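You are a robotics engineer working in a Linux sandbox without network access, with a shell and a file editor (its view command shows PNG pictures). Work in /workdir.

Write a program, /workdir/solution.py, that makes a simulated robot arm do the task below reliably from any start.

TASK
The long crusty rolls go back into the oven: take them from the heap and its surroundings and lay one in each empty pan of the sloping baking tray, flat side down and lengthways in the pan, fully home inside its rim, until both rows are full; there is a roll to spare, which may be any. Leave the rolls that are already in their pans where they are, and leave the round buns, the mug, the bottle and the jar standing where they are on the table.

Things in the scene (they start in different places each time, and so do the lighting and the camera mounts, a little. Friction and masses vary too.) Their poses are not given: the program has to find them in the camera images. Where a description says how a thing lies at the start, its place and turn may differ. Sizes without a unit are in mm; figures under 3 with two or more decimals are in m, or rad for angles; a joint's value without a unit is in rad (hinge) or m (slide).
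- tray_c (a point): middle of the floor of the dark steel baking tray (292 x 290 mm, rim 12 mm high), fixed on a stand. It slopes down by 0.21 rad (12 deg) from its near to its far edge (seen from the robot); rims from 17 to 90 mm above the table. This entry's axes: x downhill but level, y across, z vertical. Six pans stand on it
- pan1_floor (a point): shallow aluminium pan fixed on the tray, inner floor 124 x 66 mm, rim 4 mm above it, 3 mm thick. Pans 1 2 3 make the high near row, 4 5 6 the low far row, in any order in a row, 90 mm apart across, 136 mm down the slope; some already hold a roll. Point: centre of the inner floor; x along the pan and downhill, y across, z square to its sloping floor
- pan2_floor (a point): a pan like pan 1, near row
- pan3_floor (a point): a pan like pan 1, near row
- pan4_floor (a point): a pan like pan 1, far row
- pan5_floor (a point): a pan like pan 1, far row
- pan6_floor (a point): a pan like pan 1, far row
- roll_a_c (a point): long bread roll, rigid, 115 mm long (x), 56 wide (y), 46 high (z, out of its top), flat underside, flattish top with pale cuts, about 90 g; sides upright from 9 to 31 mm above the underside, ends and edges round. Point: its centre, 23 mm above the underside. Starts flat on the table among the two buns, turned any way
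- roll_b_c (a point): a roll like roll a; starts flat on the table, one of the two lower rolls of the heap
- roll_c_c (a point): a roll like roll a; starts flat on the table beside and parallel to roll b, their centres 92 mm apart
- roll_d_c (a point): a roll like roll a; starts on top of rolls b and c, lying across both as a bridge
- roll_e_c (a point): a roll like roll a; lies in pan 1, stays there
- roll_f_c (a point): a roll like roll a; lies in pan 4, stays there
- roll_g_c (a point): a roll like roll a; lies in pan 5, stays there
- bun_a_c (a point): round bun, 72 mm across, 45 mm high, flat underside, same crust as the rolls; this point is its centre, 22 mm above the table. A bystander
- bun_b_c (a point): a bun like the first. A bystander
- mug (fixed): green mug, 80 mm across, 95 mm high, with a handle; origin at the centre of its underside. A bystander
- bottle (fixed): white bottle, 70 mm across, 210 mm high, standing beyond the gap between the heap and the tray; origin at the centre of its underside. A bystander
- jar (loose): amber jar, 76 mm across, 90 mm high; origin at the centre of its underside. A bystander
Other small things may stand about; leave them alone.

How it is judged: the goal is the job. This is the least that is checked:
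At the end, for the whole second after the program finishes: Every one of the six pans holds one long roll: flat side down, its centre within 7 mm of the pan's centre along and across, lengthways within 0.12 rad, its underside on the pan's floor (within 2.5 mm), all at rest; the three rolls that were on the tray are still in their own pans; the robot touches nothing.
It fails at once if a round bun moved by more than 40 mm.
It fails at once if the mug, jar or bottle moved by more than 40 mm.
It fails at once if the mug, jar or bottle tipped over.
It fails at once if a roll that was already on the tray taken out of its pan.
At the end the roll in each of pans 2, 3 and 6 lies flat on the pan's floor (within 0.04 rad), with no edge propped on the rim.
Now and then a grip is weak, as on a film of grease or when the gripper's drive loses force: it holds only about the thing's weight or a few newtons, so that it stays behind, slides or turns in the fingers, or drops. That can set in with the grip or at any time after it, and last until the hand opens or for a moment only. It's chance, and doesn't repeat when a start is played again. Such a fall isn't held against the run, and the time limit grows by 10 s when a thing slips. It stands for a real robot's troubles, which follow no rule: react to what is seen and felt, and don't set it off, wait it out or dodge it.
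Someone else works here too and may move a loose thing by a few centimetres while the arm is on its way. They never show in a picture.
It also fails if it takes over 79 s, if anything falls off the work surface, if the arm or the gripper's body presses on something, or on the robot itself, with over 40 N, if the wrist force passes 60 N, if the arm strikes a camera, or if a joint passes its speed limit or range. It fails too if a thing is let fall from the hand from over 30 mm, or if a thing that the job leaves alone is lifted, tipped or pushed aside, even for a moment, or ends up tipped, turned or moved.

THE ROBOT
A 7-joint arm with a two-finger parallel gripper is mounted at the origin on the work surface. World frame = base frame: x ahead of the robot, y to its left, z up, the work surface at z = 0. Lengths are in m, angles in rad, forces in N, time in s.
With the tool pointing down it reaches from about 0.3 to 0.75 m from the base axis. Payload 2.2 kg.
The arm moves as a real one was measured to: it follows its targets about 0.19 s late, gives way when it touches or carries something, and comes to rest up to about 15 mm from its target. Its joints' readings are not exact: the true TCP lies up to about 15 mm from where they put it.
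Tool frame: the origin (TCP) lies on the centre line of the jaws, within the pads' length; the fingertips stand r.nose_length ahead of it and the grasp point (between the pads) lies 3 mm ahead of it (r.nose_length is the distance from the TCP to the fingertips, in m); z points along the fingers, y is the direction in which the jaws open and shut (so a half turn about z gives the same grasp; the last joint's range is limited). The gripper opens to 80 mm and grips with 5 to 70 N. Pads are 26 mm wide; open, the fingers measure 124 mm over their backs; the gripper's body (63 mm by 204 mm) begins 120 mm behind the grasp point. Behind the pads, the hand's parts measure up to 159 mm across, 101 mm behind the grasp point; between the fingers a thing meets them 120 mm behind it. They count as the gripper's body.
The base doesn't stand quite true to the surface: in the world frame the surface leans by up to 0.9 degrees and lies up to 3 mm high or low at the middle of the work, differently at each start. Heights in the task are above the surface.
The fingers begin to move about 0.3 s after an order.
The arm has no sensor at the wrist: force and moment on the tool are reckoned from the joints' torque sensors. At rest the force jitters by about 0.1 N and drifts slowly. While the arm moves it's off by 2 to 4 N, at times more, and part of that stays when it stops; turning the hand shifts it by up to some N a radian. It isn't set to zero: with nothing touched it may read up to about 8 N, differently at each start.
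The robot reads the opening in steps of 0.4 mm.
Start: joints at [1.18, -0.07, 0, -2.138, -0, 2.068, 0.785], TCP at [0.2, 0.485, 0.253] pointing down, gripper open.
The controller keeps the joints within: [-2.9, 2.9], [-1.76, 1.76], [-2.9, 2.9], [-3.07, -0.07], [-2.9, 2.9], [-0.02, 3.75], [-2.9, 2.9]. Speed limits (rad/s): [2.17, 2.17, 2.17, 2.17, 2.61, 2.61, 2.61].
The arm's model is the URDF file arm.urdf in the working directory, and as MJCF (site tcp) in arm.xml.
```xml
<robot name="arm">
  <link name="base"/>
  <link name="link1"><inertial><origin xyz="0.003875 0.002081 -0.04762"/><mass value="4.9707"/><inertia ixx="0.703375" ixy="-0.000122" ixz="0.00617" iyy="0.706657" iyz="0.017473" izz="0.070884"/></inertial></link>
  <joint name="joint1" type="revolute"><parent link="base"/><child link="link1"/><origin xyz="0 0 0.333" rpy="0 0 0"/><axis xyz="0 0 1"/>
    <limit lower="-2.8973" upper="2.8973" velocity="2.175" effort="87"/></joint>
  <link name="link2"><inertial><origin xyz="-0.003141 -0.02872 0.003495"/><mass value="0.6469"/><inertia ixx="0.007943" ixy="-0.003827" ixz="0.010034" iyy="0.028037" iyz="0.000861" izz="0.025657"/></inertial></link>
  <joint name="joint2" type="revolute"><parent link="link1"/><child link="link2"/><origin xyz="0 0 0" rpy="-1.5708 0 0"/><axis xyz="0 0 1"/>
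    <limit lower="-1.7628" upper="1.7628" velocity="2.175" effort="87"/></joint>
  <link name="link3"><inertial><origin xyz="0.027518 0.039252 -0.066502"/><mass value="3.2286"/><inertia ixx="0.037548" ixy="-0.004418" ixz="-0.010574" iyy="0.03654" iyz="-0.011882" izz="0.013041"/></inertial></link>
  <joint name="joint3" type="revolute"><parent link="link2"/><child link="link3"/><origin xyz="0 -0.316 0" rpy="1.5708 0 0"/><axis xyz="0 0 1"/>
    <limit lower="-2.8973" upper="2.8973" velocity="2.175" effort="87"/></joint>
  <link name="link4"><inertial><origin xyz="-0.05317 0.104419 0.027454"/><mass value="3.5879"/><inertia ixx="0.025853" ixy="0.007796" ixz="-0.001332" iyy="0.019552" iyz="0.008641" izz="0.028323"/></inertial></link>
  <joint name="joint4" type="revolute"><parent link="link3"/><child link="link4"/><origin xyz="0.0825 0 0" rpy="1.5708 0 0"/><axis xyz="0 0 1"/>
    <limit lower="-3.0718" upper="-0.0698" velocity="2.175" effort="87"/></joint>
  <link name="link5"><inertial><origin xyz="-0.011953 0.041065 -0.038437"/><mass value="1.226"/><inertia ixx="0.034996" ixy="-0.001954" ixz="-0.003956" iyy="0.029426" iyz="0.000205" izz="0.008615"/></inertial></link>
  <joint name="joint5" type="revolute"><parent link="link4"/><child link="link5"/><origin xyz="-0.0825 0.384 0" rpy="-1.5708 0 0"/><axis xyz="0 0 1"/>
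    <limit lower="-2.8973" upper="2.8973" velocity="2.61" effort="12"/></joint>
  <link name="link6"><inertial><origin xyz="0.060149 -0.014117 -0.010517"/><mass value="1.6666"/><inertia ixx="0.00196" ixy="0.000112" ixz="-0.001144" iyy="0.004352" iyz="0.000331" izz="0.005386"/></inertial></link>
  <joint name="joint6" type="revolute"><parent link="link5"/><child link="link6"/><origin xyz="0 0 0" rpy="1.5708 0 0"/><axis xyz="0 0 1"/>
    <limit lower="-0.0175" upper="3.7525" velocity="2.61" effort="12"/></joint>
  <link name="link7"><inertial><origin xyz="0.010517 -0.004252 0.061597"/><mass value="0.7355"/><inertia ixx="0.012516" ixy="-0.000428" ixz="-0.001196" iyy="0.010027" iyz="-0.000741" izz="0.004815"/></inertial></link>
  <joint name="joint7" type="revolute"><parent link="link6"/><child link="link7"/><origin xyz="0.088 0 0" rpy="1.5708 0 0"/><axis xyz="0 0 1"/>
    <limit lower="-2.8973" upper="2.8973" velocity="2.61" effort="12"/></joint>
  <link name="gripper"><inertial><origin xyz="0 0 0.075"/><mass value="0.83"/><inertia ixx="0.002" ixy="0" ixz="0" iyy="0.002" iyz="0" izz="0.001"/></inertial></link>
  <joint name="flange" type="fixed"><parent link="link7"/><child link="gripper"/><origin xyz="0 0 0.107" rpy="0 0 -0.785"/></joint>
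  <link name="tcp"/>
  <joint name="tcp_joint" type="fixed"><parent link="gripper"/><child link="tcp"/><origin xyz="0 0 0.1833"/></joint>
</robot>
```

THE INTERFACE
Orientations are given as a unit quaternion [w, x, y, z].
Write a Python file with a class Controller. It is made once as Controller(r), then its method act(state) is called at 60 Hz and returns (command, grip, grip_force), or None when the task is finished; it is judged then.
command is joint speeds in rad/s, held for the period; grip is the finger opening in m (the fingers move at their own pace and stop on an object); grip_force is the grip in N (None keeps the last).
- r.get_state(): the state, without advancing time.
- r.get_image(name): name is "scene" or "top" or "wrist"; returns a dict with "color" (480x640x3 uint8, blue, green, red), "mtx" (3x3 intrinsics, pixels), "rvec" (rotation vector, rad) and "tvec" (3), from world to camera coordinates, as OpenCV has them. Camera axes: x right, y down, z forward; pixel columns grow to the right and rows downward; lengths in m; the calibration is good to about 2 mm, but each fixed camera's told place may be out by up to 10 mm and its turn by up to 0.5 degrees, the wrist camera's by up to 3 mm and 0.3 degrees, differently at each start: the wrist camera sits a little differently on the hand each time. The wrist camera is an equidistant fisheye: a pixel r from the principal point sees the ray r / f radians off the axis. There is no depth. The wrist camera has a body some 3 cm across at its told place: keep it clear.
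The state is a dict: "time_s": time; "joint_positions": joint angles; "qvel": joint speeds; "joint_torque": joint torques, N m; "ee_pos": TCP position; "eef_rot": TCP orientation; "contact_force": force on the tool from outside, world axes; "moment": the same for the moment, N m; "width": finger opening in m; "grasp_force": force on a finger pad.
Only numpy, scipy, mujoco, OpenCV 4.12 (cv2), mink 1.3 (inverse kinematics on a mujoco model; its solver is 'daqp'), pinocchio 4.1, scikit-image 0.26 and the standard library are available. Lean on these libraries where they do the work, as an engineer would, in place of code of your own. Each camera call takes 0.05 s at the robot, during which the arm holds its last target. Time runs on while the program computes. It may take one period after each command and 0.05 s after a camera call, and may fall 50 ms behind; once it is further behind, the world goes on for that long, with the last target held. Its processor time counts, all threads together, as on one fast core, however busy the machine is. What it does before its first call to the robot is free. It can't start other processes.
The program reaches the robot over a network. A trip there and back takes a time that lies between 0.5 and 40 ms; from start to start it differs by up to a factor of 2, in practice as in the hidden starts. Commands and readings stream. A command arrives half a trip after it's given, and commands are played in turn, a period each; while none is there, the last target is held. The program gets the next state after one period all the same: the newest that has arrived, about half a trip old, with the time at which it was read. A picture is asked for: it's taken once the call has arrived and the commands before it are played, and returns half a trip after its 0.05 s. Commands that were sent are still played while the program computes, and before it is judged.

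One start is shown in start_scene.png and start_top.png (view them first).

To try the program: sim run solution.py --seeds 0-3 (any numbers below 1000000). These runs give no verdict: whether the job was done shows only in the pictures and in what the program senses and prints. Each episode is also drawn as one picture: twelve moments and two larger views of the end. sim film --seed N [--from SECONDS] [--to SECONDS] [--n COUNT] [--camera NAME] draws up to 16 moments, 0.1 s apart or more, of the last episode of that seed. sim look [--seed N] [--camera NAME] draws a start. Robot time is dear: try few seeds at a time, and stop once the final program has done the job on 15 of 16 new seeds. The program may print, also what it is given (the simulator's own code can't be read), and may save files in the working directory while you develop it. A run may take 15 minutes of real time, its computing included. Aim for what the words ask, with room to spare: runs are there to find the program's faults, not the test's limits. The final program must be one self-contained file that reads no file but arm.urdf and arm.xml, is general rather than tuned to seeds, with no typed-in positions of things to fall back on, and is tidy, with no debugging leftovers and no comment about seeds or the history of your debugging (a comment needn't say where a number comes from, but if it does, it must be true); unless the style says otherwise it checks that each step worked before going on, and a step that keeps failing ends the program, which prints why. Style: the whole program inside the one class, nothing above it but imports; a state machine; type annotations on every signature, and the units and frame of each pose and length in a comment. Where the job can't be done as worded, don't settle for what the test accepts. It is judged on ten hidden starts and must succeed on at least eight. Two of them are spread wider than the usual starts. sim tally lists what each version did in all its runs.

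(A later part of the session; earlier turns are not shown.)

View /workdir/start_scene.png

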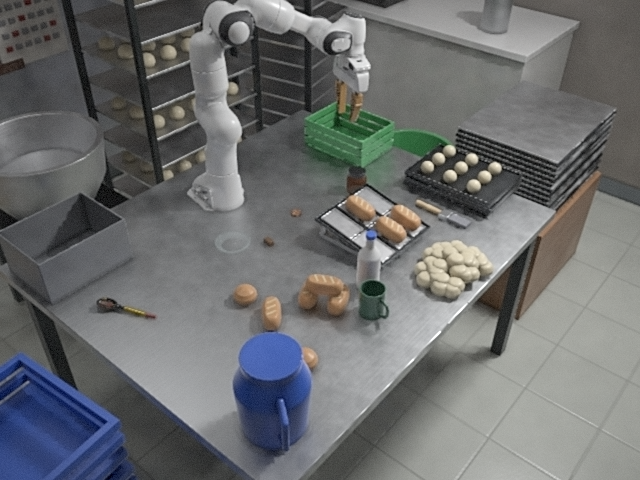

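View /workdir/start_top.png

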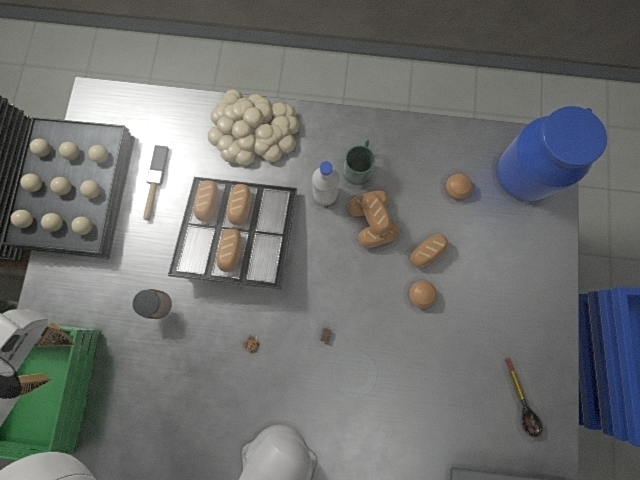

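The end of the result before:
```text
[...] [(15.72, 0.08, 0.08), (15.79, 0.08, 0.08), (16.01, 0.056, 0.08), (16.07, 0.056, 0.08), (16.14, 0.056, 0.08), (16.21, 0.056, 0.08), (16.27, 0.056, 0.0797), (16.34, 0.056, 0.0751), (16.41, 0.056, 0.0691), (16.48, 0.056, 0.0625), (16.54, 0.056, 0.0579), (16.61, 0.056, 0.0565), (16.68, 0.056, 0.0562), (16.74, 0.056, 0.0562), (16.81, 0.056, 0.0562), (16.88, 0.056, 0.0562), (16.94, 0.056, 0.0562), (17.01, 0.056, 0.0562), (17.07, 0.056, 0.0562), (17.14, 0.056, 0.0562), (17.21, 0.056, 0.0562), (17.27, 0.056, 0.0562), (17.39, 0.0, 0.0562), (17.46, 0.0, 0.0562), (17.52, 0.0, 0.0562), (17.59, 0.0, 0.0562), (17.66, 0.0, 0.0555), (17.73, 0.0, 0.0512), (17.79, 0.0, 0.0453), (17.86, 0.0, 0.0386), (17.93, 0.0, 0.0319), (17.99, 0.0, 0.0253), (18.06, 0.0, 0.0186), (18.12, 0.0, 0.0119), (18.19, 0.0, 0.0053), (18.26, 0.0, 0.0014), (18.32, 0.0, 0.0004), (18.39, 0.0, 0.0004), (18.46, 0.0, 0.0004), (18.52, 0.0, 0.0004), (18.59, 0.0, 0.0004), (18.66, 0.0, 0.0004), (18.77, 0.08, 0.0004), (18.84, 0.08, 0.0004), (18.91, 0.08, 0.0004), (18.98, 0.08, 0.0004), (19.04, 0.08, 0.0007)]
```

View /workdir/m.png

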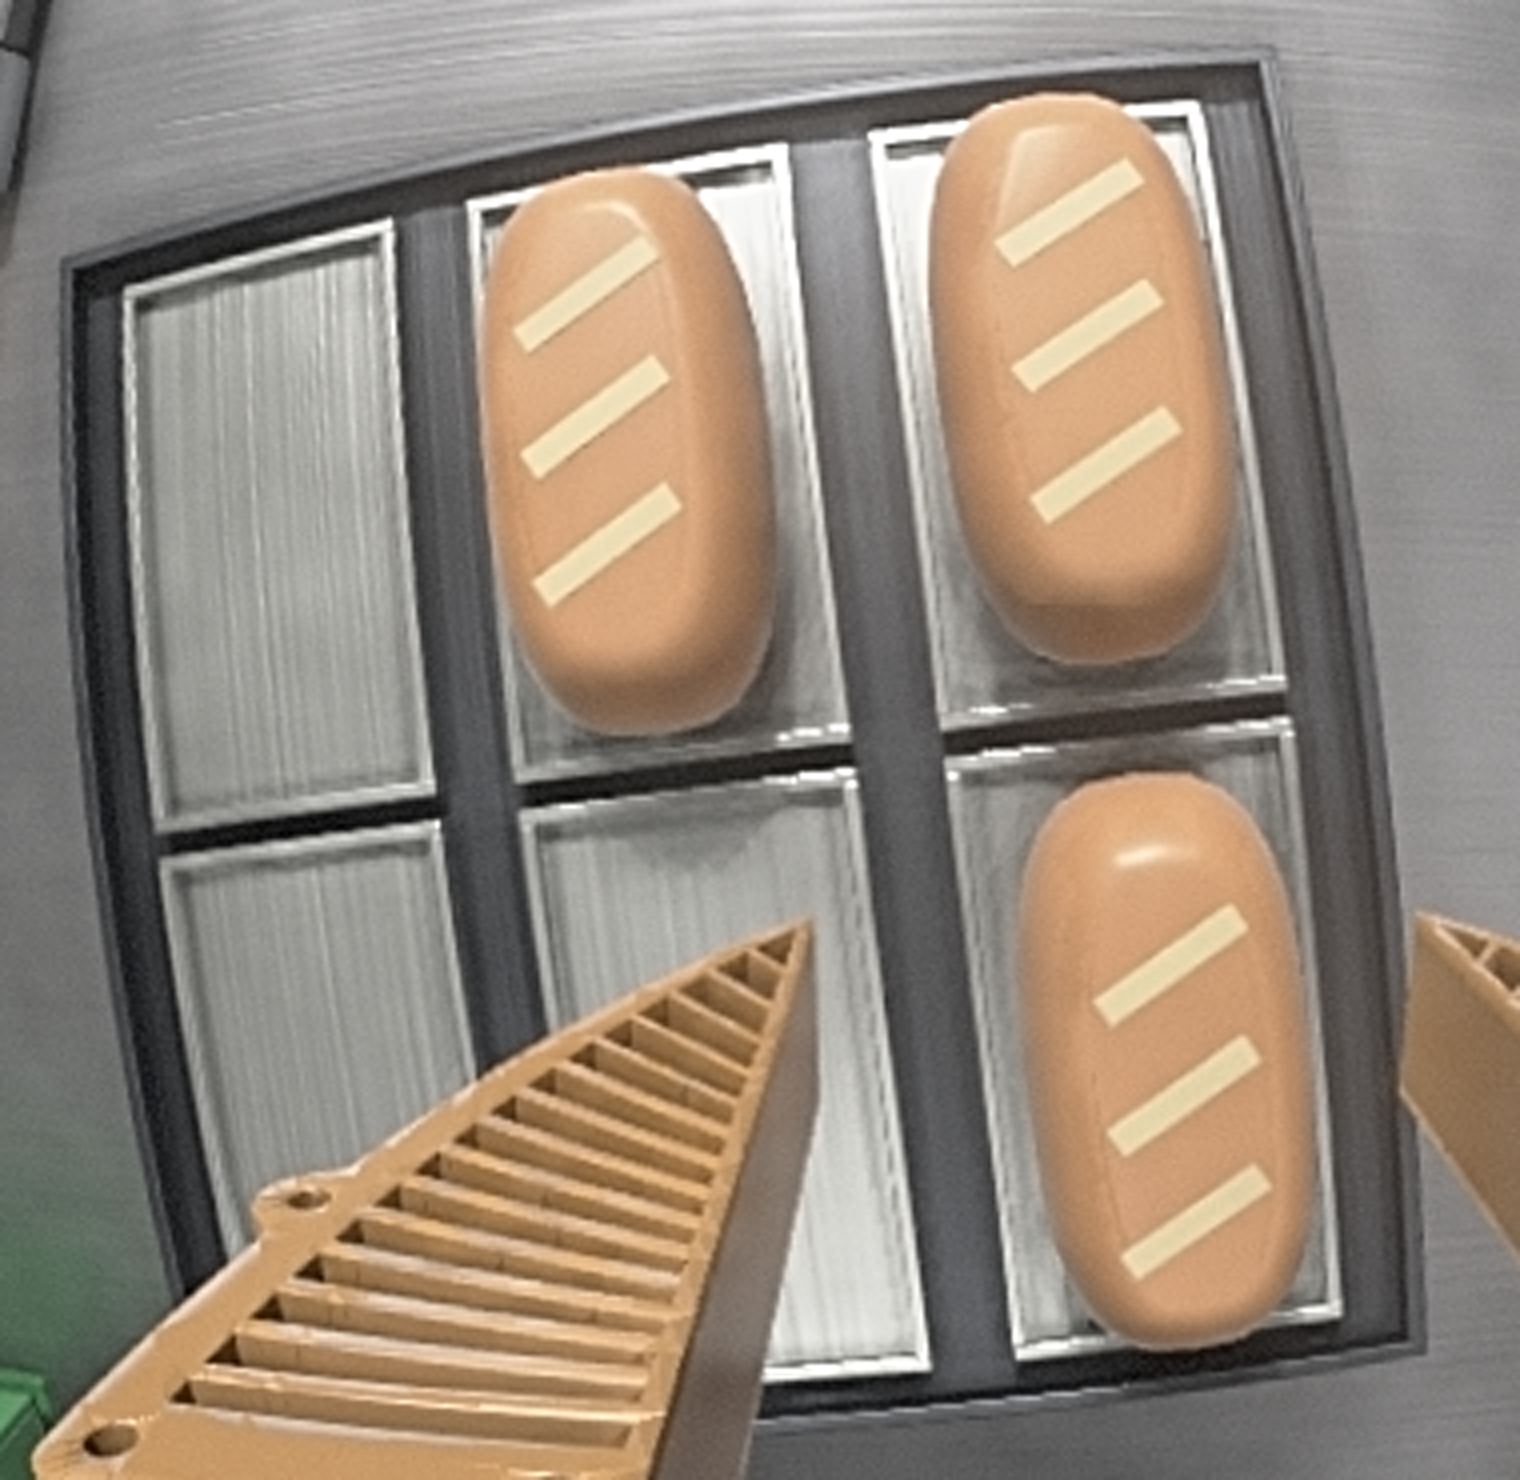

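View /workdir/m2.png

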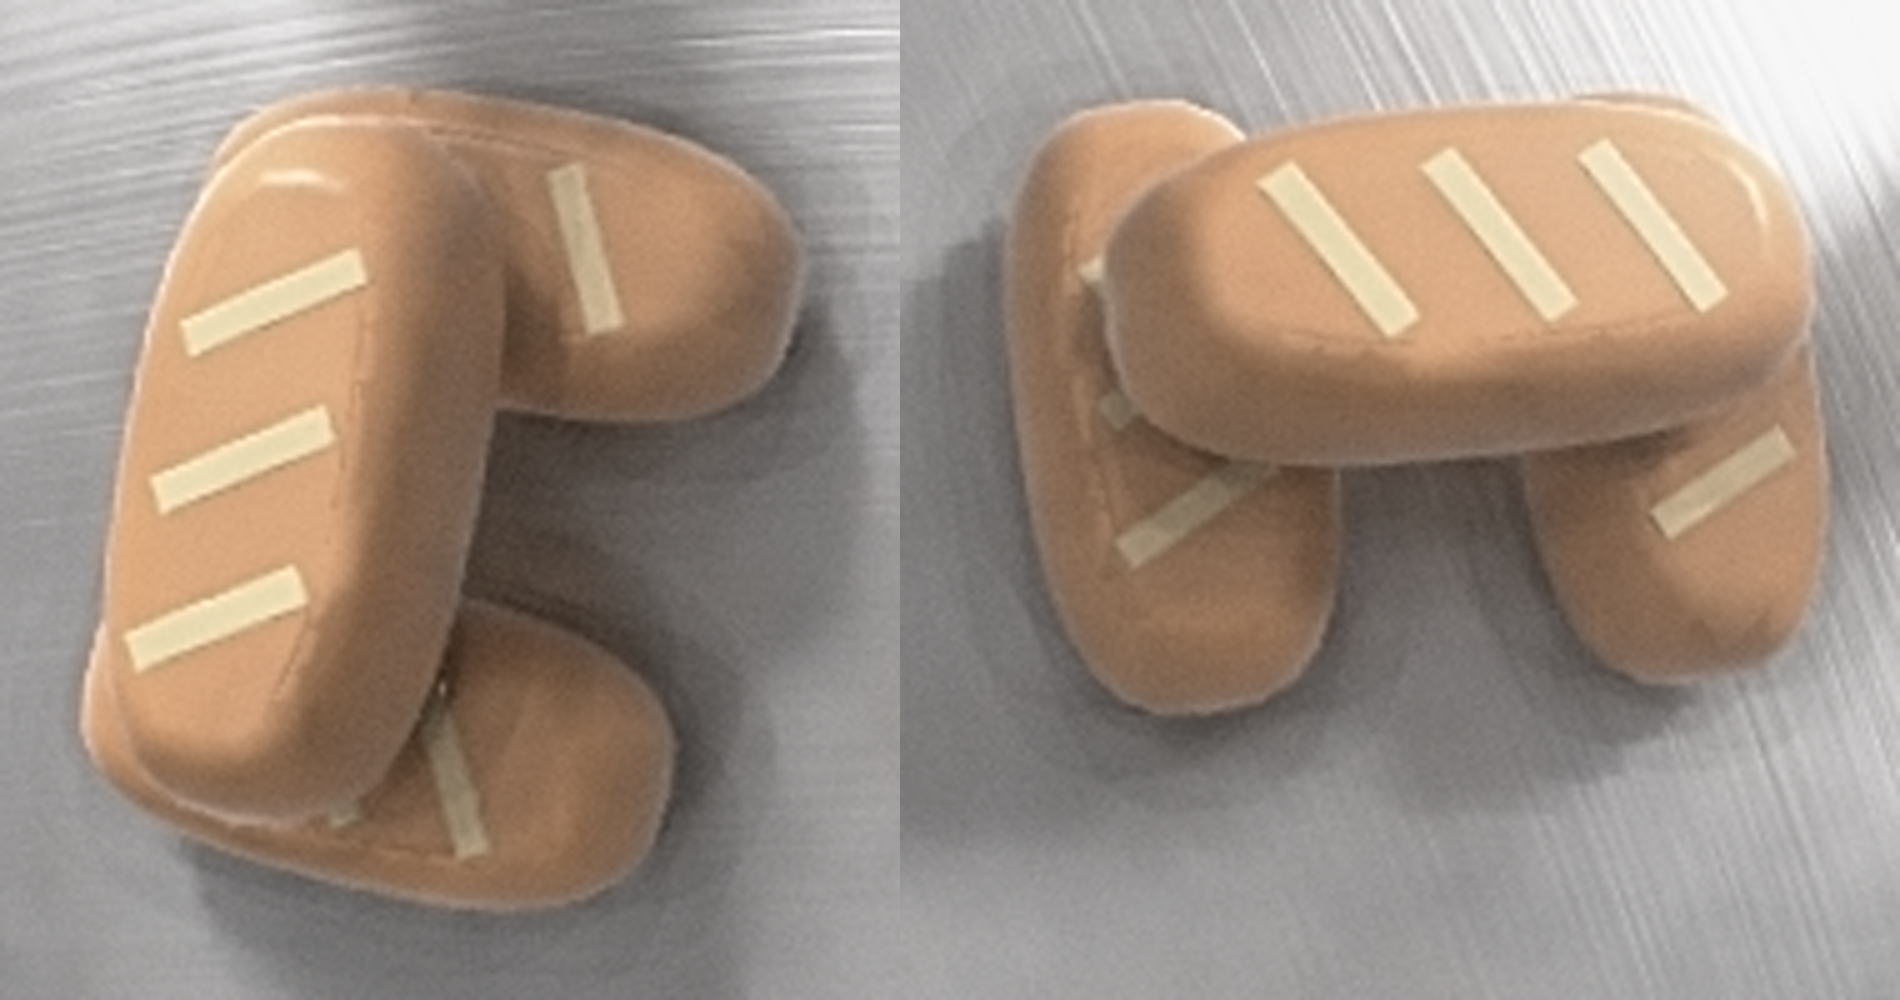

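```bash
cd /workdir; cat > dev/arm.py <<'E'
import mujoco,numpy as np
class Arm:
    def __init__(s,P,q):
        s.m=mujoco.MjModel.from_xml_path('arm.xml'); s.m.opt.gravity[:]=0; s.m.opt.timestep=1/240; s.d=mujoco.MjData(s.m)
        s.Kx=np.r_[[P[0]]*3,[P[1]]*3]; s.Dx=np.r_[[P[2]]*3,[P[3]]*3]; s.Kq=P[4:11]; s.m.dof_damping[:]=P[11:18]; s.m.dof_frictionloss[:]=P[18:25]
        s.m.dof_solimp[:,:2]=.9999; s.m.dof_solref[:,0]=.009
        s.d.qpos[:]=q; s.J=np.zeros((6,7)); mujoco.mj_forward(s.m,s.d); s.F=np.zeros(3)
    def step(s,qt):
        mujoco.mj_jac(s.m,s.d,s.J[:3],s.J[3:],s.d.site_xpos[0]-.1833*s.d.site_xmat[0].reshape(3,3)[:,2],8)
        e=qt-s.d.qpos; J=s.J
        s.d.qfrc_applied[:]=J.T@(s.Kx*(J@e)-s.Dx*(J@s.d.qvel))+s.Kq*e+J[:3].T@s.F
        mujoco.mj_step(s.m,s.d)
E
cat > dev/ident.py <<'E'
import pickle,glob,numpy as np,sys
sys.path.insert(0,'dev'); from arm import Arm
from scipy.optimize import least_squares
np.set_printoptions(precision=3,suppress=True,linewidth=200)
log,im=pickle.load(open(glob.glob('data/probe*')[0],'rb')); log=log[:880]
t=np.array([l[0]['time_s'] for l in log]);q=np.array([l[0]['joint_positions'] for l in log]);qt=np.array([l[1] for l in log])
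P0=np.array([400,15,37,2,40,30,50,25,35,25,10,4,6,5,5,3,2,1,.6,1,.6,.8,.5,.4,.3,.03])
ts=np.arange(0,t[-1],1/240)
def f(x):
    P=P0*np.exp(x); a=Arm(P,q[0]); T=np.array([np.interp(ts-P[-1],t,qt[:,j]) for j in range(7)]).T; o=[]
    for k in T: o.append(a.d.qpos.copy()); a.step(k)
    o=np.array(o); e=np.array([np.interp(t,ts,o[:,j]) for j in range(7)]).T-q
    return np.r_[e.ravel(),x*.01]
print(np.sqrt((f(np.zeros(26))[:-26].reshape(-1,7)**2).mean(0))*1e3)
r=least_squares(f,np.zeros(26)+.01,diff_step=None,jac=lambda x:(lambda f0:np.array([(f(x+.01*e)-f0)/.01 for e in np.eye(26)]).T)(f(x)),max_nfev=15)
P=P0*np.exp(r.x);print(P,np.sqrt((r.fun[:-26].reshape(-1,7)**2).mean(0))*1e3); np.save('data/P.npy',P)
E
time python dev/ident.py
```

```bash
cd /workdir; cat > dev/b.py <<'E'
import pickle,glob,cv2,numpy as np
log,im=pickle.load(open(glob.glob('data/probe*')[0],'rb'))
W=[x for x in im if x[0]=='wrist']
def proj(i,X,fish=True):
    c=X@cv2.Rodrigues(i['rvec'])[0].T+i['tvec']; r=np.hypot(c[...,0],c[...,1])+1e-12
    k=np.arctan2(r,c[...,2])/r if fish else 1/c[...,2]
    return (c[...,:2]*k[...,None]*i['mtx'][0,0]+i['mtx'][:2,2]).astype(np.float32)
def ortho(i,z,x0,y0,n,res,fish=True):
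    v,u=np.mgrid[:n,:n]; X=np.stack([x0-v*res,y0-u*res,z+0*u],-1)
    return cv2.remap(i['color'],proj(i,X,fish),None,cv2.INTER_CUBIC)
o=[ortho(W[k][1],.092,.66,0,500,.0005) for k in(3,4,5,6)]+[ortho(W[k][1],.046,.66,-.25,500,.0005) for k in(4,5,7)]+[ortho(im[0][1],.092,.66,0,500,.0005,False)]
cv2.imwrite('m.png',np.vstack([np.hstack(o[:4]),np.hstack(o[4:])]))
E
python dev/b.py
```

View /workdir/m.png

```text
[23.703  7.209  9.979  3.944  0.042 13.754 41.392]
[407.187  15.451  16.684   1.844  50.219   6.32  242.253  96.184  34.945  35.245   6.379  11.511   9.767  43.404  22.045   3.027   2.965   0.968   1.458   0.733   2.137   1.068   0.75    0.922
   0.267   0.085] [1.351 2.516 1.803 1.716 0.416 1.678 2.57 ]

real	0m25.105s
user	0m29.628s
sys	0m0.148s
```

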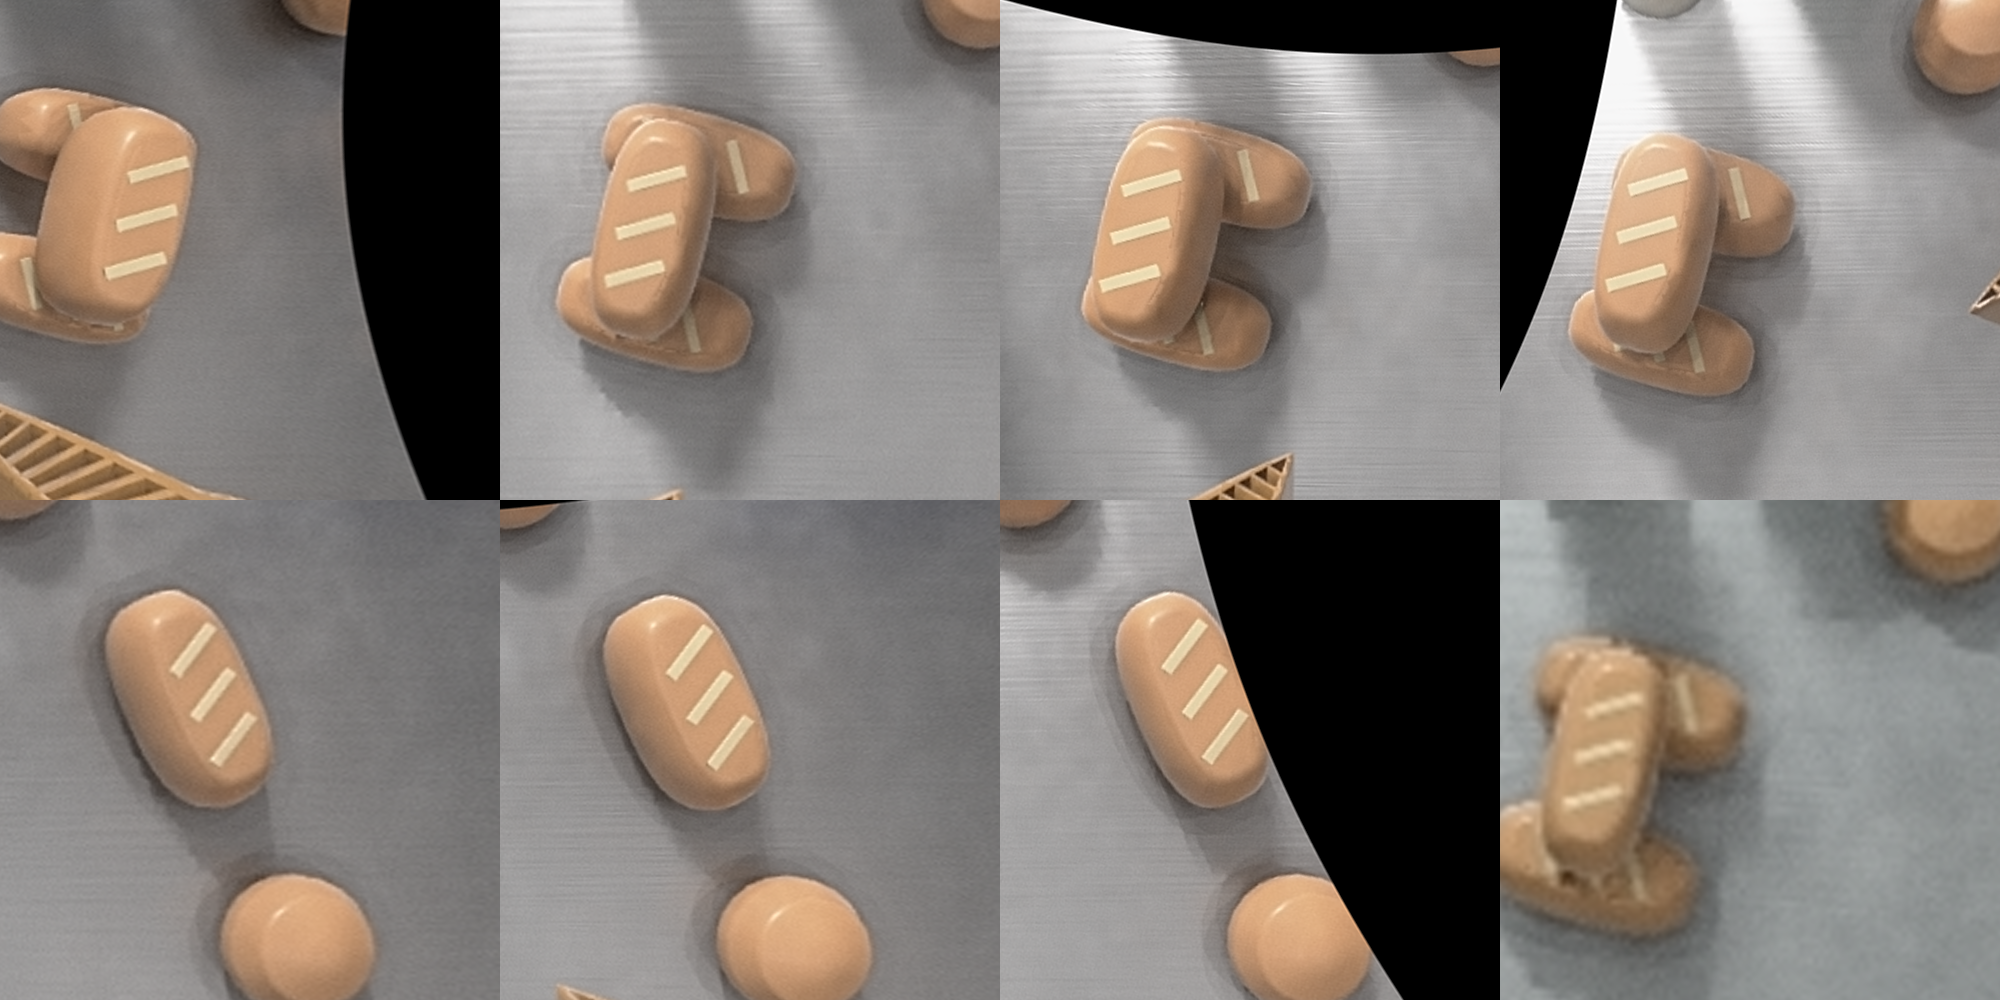

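```bash
cd /workdir; cat > dev/vis.py <<'E'
import cv2,numpy as np
from scipy.spatial.transform import Rotation as Rot
def pose(p,rv=(0,0,0)):
    T=np.eye(4);T[:3,:3]=Rot.from_rotvec(rv).as_matrix();T[:3,3]=p;return T
def ap(T,X): return X@T[:3,:3].T+T[:3,3]
def view(i,fish=True):
    c=i['color'].astype(np.float32)
    return dict(T=pose(i['tvec'],i['rvec']),K=i['mtx'],fish=fish,color=i['color'],ch=cv2.GaussianBlur(c[...,2]-c[...,0],(0,0),.7),g=cv2.GaussianBlur(c[...,1],(0,0),.7))
def proj(v,X):
    c=ap(v['T'],X); r=np.hypot(c[...,0],c[...,1])+1e-12
    k=np.arctan2(r,c[...,2])/r if v['fish'] else 1/c[...,2]
    return c[...,:2]*k[...,None]*v['K'][0,0]+v['K'][:2,2]
def search(img,u,n,reach,thr):
    s=np.arange(-reach-1,reach+1.01,.5); p=(u[:,None]+n[:,None]*s[None,:,None]).astype(np.float32)
    a=cv2.remap(img,p,None,cv2.INTER_CUBIC,borderValue=np.nan); g=np.nan_to_num(a[:,:-2]-a[:,2:],nan=0); s=s[1:-1]
    k=g[:,1:-1].argmax(1)+1; i=np.arange(len(u)); l,m,r=g[i,k-1],g[i,k],g[i,k+1]
    ok=(m>thr)&(m>=l)&(m>=r)
    return s[k]+.25*(r-l)/np.maximum(2*m-l-r,1e-6),ok
def rect(cx,cy,L,W,ang,z,nl,nw):
    P=[];N=[]
    for sg in(1,-1):
        for t in np.linspace(-.42,.42,nl):P.append((t*L,sg*W/2));N.append((0,sg))
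        for t in np.linspace(-1,1,nw)*(.42 if nw>3 else .15):P.append((sg*L/2,t*W));N.append((sg,0))
    R=Rot.from_euler('z',ang).as_matrix()[:2,:2]
    return np.c_[np.array(P)@R.T+(cx,cy),np.full(len(P),z)],np.c_[np.array(N)@R.T,np.zeros(len(P))]
def normals(v,T,P,N):
    u=proj(v,ap(T,P)); t=proj(v,ap(T,P+1e-4*np.cross([0,0,1],N)))-u
    n=np.c_[-t[:,1],t[:,0]]; return u,n/np.linalg.norm(n,axis=1)[:,None]
def body(S):
    e=S[0]; t=np.linspace(0,2*np.pi,64,endpoint=False); c,s=np.cos(t),np.sin(t); r=(abs(c)**e+abs(s)**e)**(-1/e)
    L=[(0,S[1],S[2]),(3,S[3],S[4]),(9,57.5,28),(31,57.5,28),(38,S[5],S[6]),(43,S[7],S[8]),(46,S[9],S[10])]
    return np.vstack([np.c_[a*r*c,b*r*s,0*c+z-23] for z,a,b in L])*1e-3
def cuts(S):
    o=[rect(k*S[11]*1e-3,0,S[12]*1e-3,S[13]*1e-3,S[14],S[15]*1e-3,8,2) for k in(-1,0,1)]
    return np.vstack([a for a,b in o]),np.vstack([b for a,b in o])
def outline(v,T,B):
    u=proj(v,ap(T,B)); h=cv2.convexHull(u.astype(np.float32),returnPoints=False)[:,0]; h2=np.roll(h,-1)
    t=u[h2]-u[h]; n=np.c_[t[:,1],-t[:,0]]; n/=np.linalg.norm(n,axis=1)[:,None]
    return h,h2,(u[h]+u[h2])/2,n
E
cat > dev/cal.py <<'E'
import pickle,glob,sys; sys.path.insert(0,'dev')
from vis import *
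from scipy.optimize import least_squares
np.set_printoptions(precision=2,suppress=True,linewidth=200)
log,im=pickle.load(open(glob.glob('data/probe*')[0],'rb'))
W=[view(x[1]) for x in im if x[0]=='wrist']
S=np.array([2.8,50,22,55,26,55,26,50,22,44,17,24,30,5.5,-1.1,23.3])
A=lambda x,y:(.66-y*.0005,-.25-x*.0005)
D=lambda x,y:(.66-y*.0005,-x*.0005)
obs=[(4,A(213,195),.023,.45),(5,A(210,197),.023,.45),(3,D(147,218),.069,-.22),(4,D(146,226),.069,-.22),(5,D(140,230),.069,-.22),(6,D(146,230),.069,-.22),(1,D(147,220),.069,-.22),(2,D(147,220),.069,-.22)]
Ts=[pose([*p,z],[0,0,y]) for k,p,z,y in obs]; V=[W[o[0]] for o in obs]
# tray rolls
def back(v,px,z):
    d=(np.array(px)-v['K'][:2,2])/v['K'][0,0]; th=np.linalg.norm(d); ray=np.r_[d/th*np.sin(th),np.cos(th)]; Ti=np.linalg.inv(v['T']); ray=Ti[:3,:3]@ray
    return Ti[:3,3]+ray*(z-Ti[2,3])/ray[2]
for k,px,z in[(2,(229,139),.08),(2,(352,119),.08),(2,(376,309),.11),(1,(259,133),.08),(1,(349,120),.08),(1,(366,255),.11),(3,(157,181),.08),(3,(273,157),.08),(4,(77,263),.11),(4,(67,142),.08)]:
    V.append(W[k]);Ts.append(pose(back(W[k],px,z))@pose([0,0,0],[0,0,.06])@pose([0,0,0],[0,.21,0])@pose([0,0,-.023]))
for it,reach in enumerate([6,6,4,3,3,2,2,2,2,2]):
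    B=body(S);P,N=cuts(S);M=[]
    for v,T in zip(V,Ts):
        h,h2,u,n=outline(v,T,B); d,ok=search(v['ch'],u,n,reach+1,9); a=(h[ok],h2[ok],(u+n*d[:,None])[ok],n[ok])
        u,n=normals(v,T,P,N); d,ok=search(v['g'],u,n,reach,8); M.append((a,(ok,(u+n*d[:,None])[ok],n[ok])))
    S0=S.copy(); free=it>2
    def f(x,rep=False):
        s=S0+x[:16]*free; B=body(s);P,N=cuts(s);r=[x[:16]*.3]
        for i,(v,T,(a,b)) in enumerate(zip(V,Ts,M)):
            e=x[16+6*i:22+6*i]; T=T@pose(e[:3]*1e-3,e[3:]*.02)
            r1=((proj(v,ap(T,(B[a[0]]+B[a[1]])/2))-a[2])*a[3]).sum(1); r2=((proj(v,ap(T,P[b[0]]))-b[1])*b[2]).sum(1)
            r+=[r1,r2,e*.05]
            if i<8:r.append(T[:2,2]*30)
            if rep:print(T[:3,3]*1e3,T[:3,2]*100,len(r1),len(r2),np.median(abs(r1)).round(2),np.median(abs(r2)).round(2))
        return np.concatenate(r)
    x=least_squares(f,np.zeros(16+6*len(V)),loss='cauchy',f_scale=.5 if it>2 else 2,max_nfev=10).x
    if it==9:f(x,True)
    S=S0+x[:16]*free;Ts=[T@pose(x[16+6*i:19+6*i]*1e-3,x[19+6*i:22+6*i]*.02) for i,T in enumerate(Ts)];print(S)
o=[]
for v,T in zip(V,Ts):
    c=proj(v,T[:3,3]); m=cv2.warpAffine(v['color'],np.array([[2,0,160-2*c[0]],[0,2,160-2*c[1]]]),(320,320),flags=cv2.INTER_CUBIC)
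    for u in np.vstack([outline(v,T,body(S))[2],proj(v,ap(T,cuts(S)[0]))]):cv2.circle(m,tuple(np.round((u-c)*2+160).astype(int)),1,(255,0,0),-1)
    o.append(m)
cv2.imwrite('m.png',np.vstack([np.hstack(o[i:i+6]) for i in(0,6,12)]))
E
time python dev/cal.py
```

View /workdir/m.png

```text
[ 2.8 50.  22.  55.  26.  55.  26.  50.  22.  44.  17.  24.  30.   5.5 -1.1 23.3]
[ 2.8 50.  22.  55.  26.  55.  26.  50.  22.  44.  17.  24.  30.   5.5 -1.1 23.3]
[ 2.8 50.  22.  55.  26.  55.  26.  50.  22.  44.  17.  24.  30.   5.5 -1.1 23.3]
[ 2.71 50.   22.   54.32 23.99 54.54 25.9  50.67 23.31 44.   17.   24.64 30.74  6.06 -1.07 26.15]
[ 2.75 50.01 21.95 54.32 23.99 54.61 25.85 50.53 23.18 44.   17.   24.79 30.99  6.09 -1.07 26.1 ]
[ 2.75 50.04 21.77 54.32 23.99 54.63 25.9  50.6  23.24 44.   17.   24.76 30.95  6.09 -1.07 26.14]
[ 2.76 49.99 22.16 54.32 23.99 54.66 25.78 50.62 23.17 44.   17.   24.85 31.07  6.11 -1.07 25.97]
[ 2.76 50.04 21.93 54.32 23.99 54.65 25.83 50.53 23.17 44.   17.   24.84 31.03  6.11 -1.07 25.92]
[ 2.76 50.02 22.12 54.32 23.99 54.65 25.93 50.64 23.23 44.   17.   24.83 31.04  6.1  -1.07 26.03]
[ 563.04 -357.25   19.1 ] [ 0.9   1.35 99.99] 47 60 0.23 0.08
[ 561.5  -355.01   19.93] [ 0.63  0.96 99.99] 44 60 0.33 0.11
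[551.92 -74.56  64.84] [-1.72  0.73 99.98] 37 60 0.18 0.08
[553.46 -75.44  68.49] [-25.05  10.09  96.28] 21 60 0.44 0.27
[542.33 -81.54  90.96] [ 0.32 11.34 99.35] 41 39 0.49 0.96
[546.72 -73.04  62.28] [ 0.01  2.38 99.97] 28 60 0.19 0.06
[555.37 -76.53  61.16] [-1.07  1.07 99.99] 36 60 0.21 0.09
[553.36 -75.31  64.72] [-0.31  1.37 99.99] 39 60 0.2 0.12
[541.31 268.5   57.11] [18.9   2.84 98.16] 39 60 0.19 0.1
[555.22 176.78  55.71] [18.26  1.4  98.31] 45 60 0.24 0.09
[417.74 159.63  86.26] [18.06  3.01 98.31] 61 60 0.43 0.1
[544.62 268.48  49.45] [17.51  1.85 98.44] 46 60 0.32 0.12
[558.42 175.64  49.2 ] [16.62  1.72 98.6 ] 46 60 0.18 0.13
[420.41 158.97  82.35] [15.05  3.46 98.8 ] 54 60 0.4 0.1
[539.26 269.61  55.96] [19.55  1.58 98.06] 44 60 0.2 0.11
[553.29 176.91  56.42] [18.33  3.38 98.25] 44 60 0.16 0.1
[412.46 162.37  79.55] [21.11  2.38 97.72] 48 60 0.21 0.06
[549.48 179.06  49.92] [21.1   2.47 97.72] 49 55 0.27 0.06
[ 2.75 50.03 21.89 54.32 23.99 54.61 25.87 50.65 23.17 44.   17.   24.81 31.02  6.1  -1.07 26.  ]

real	0m14.995s
user	0m44.240s
sys	0m0.108s
```

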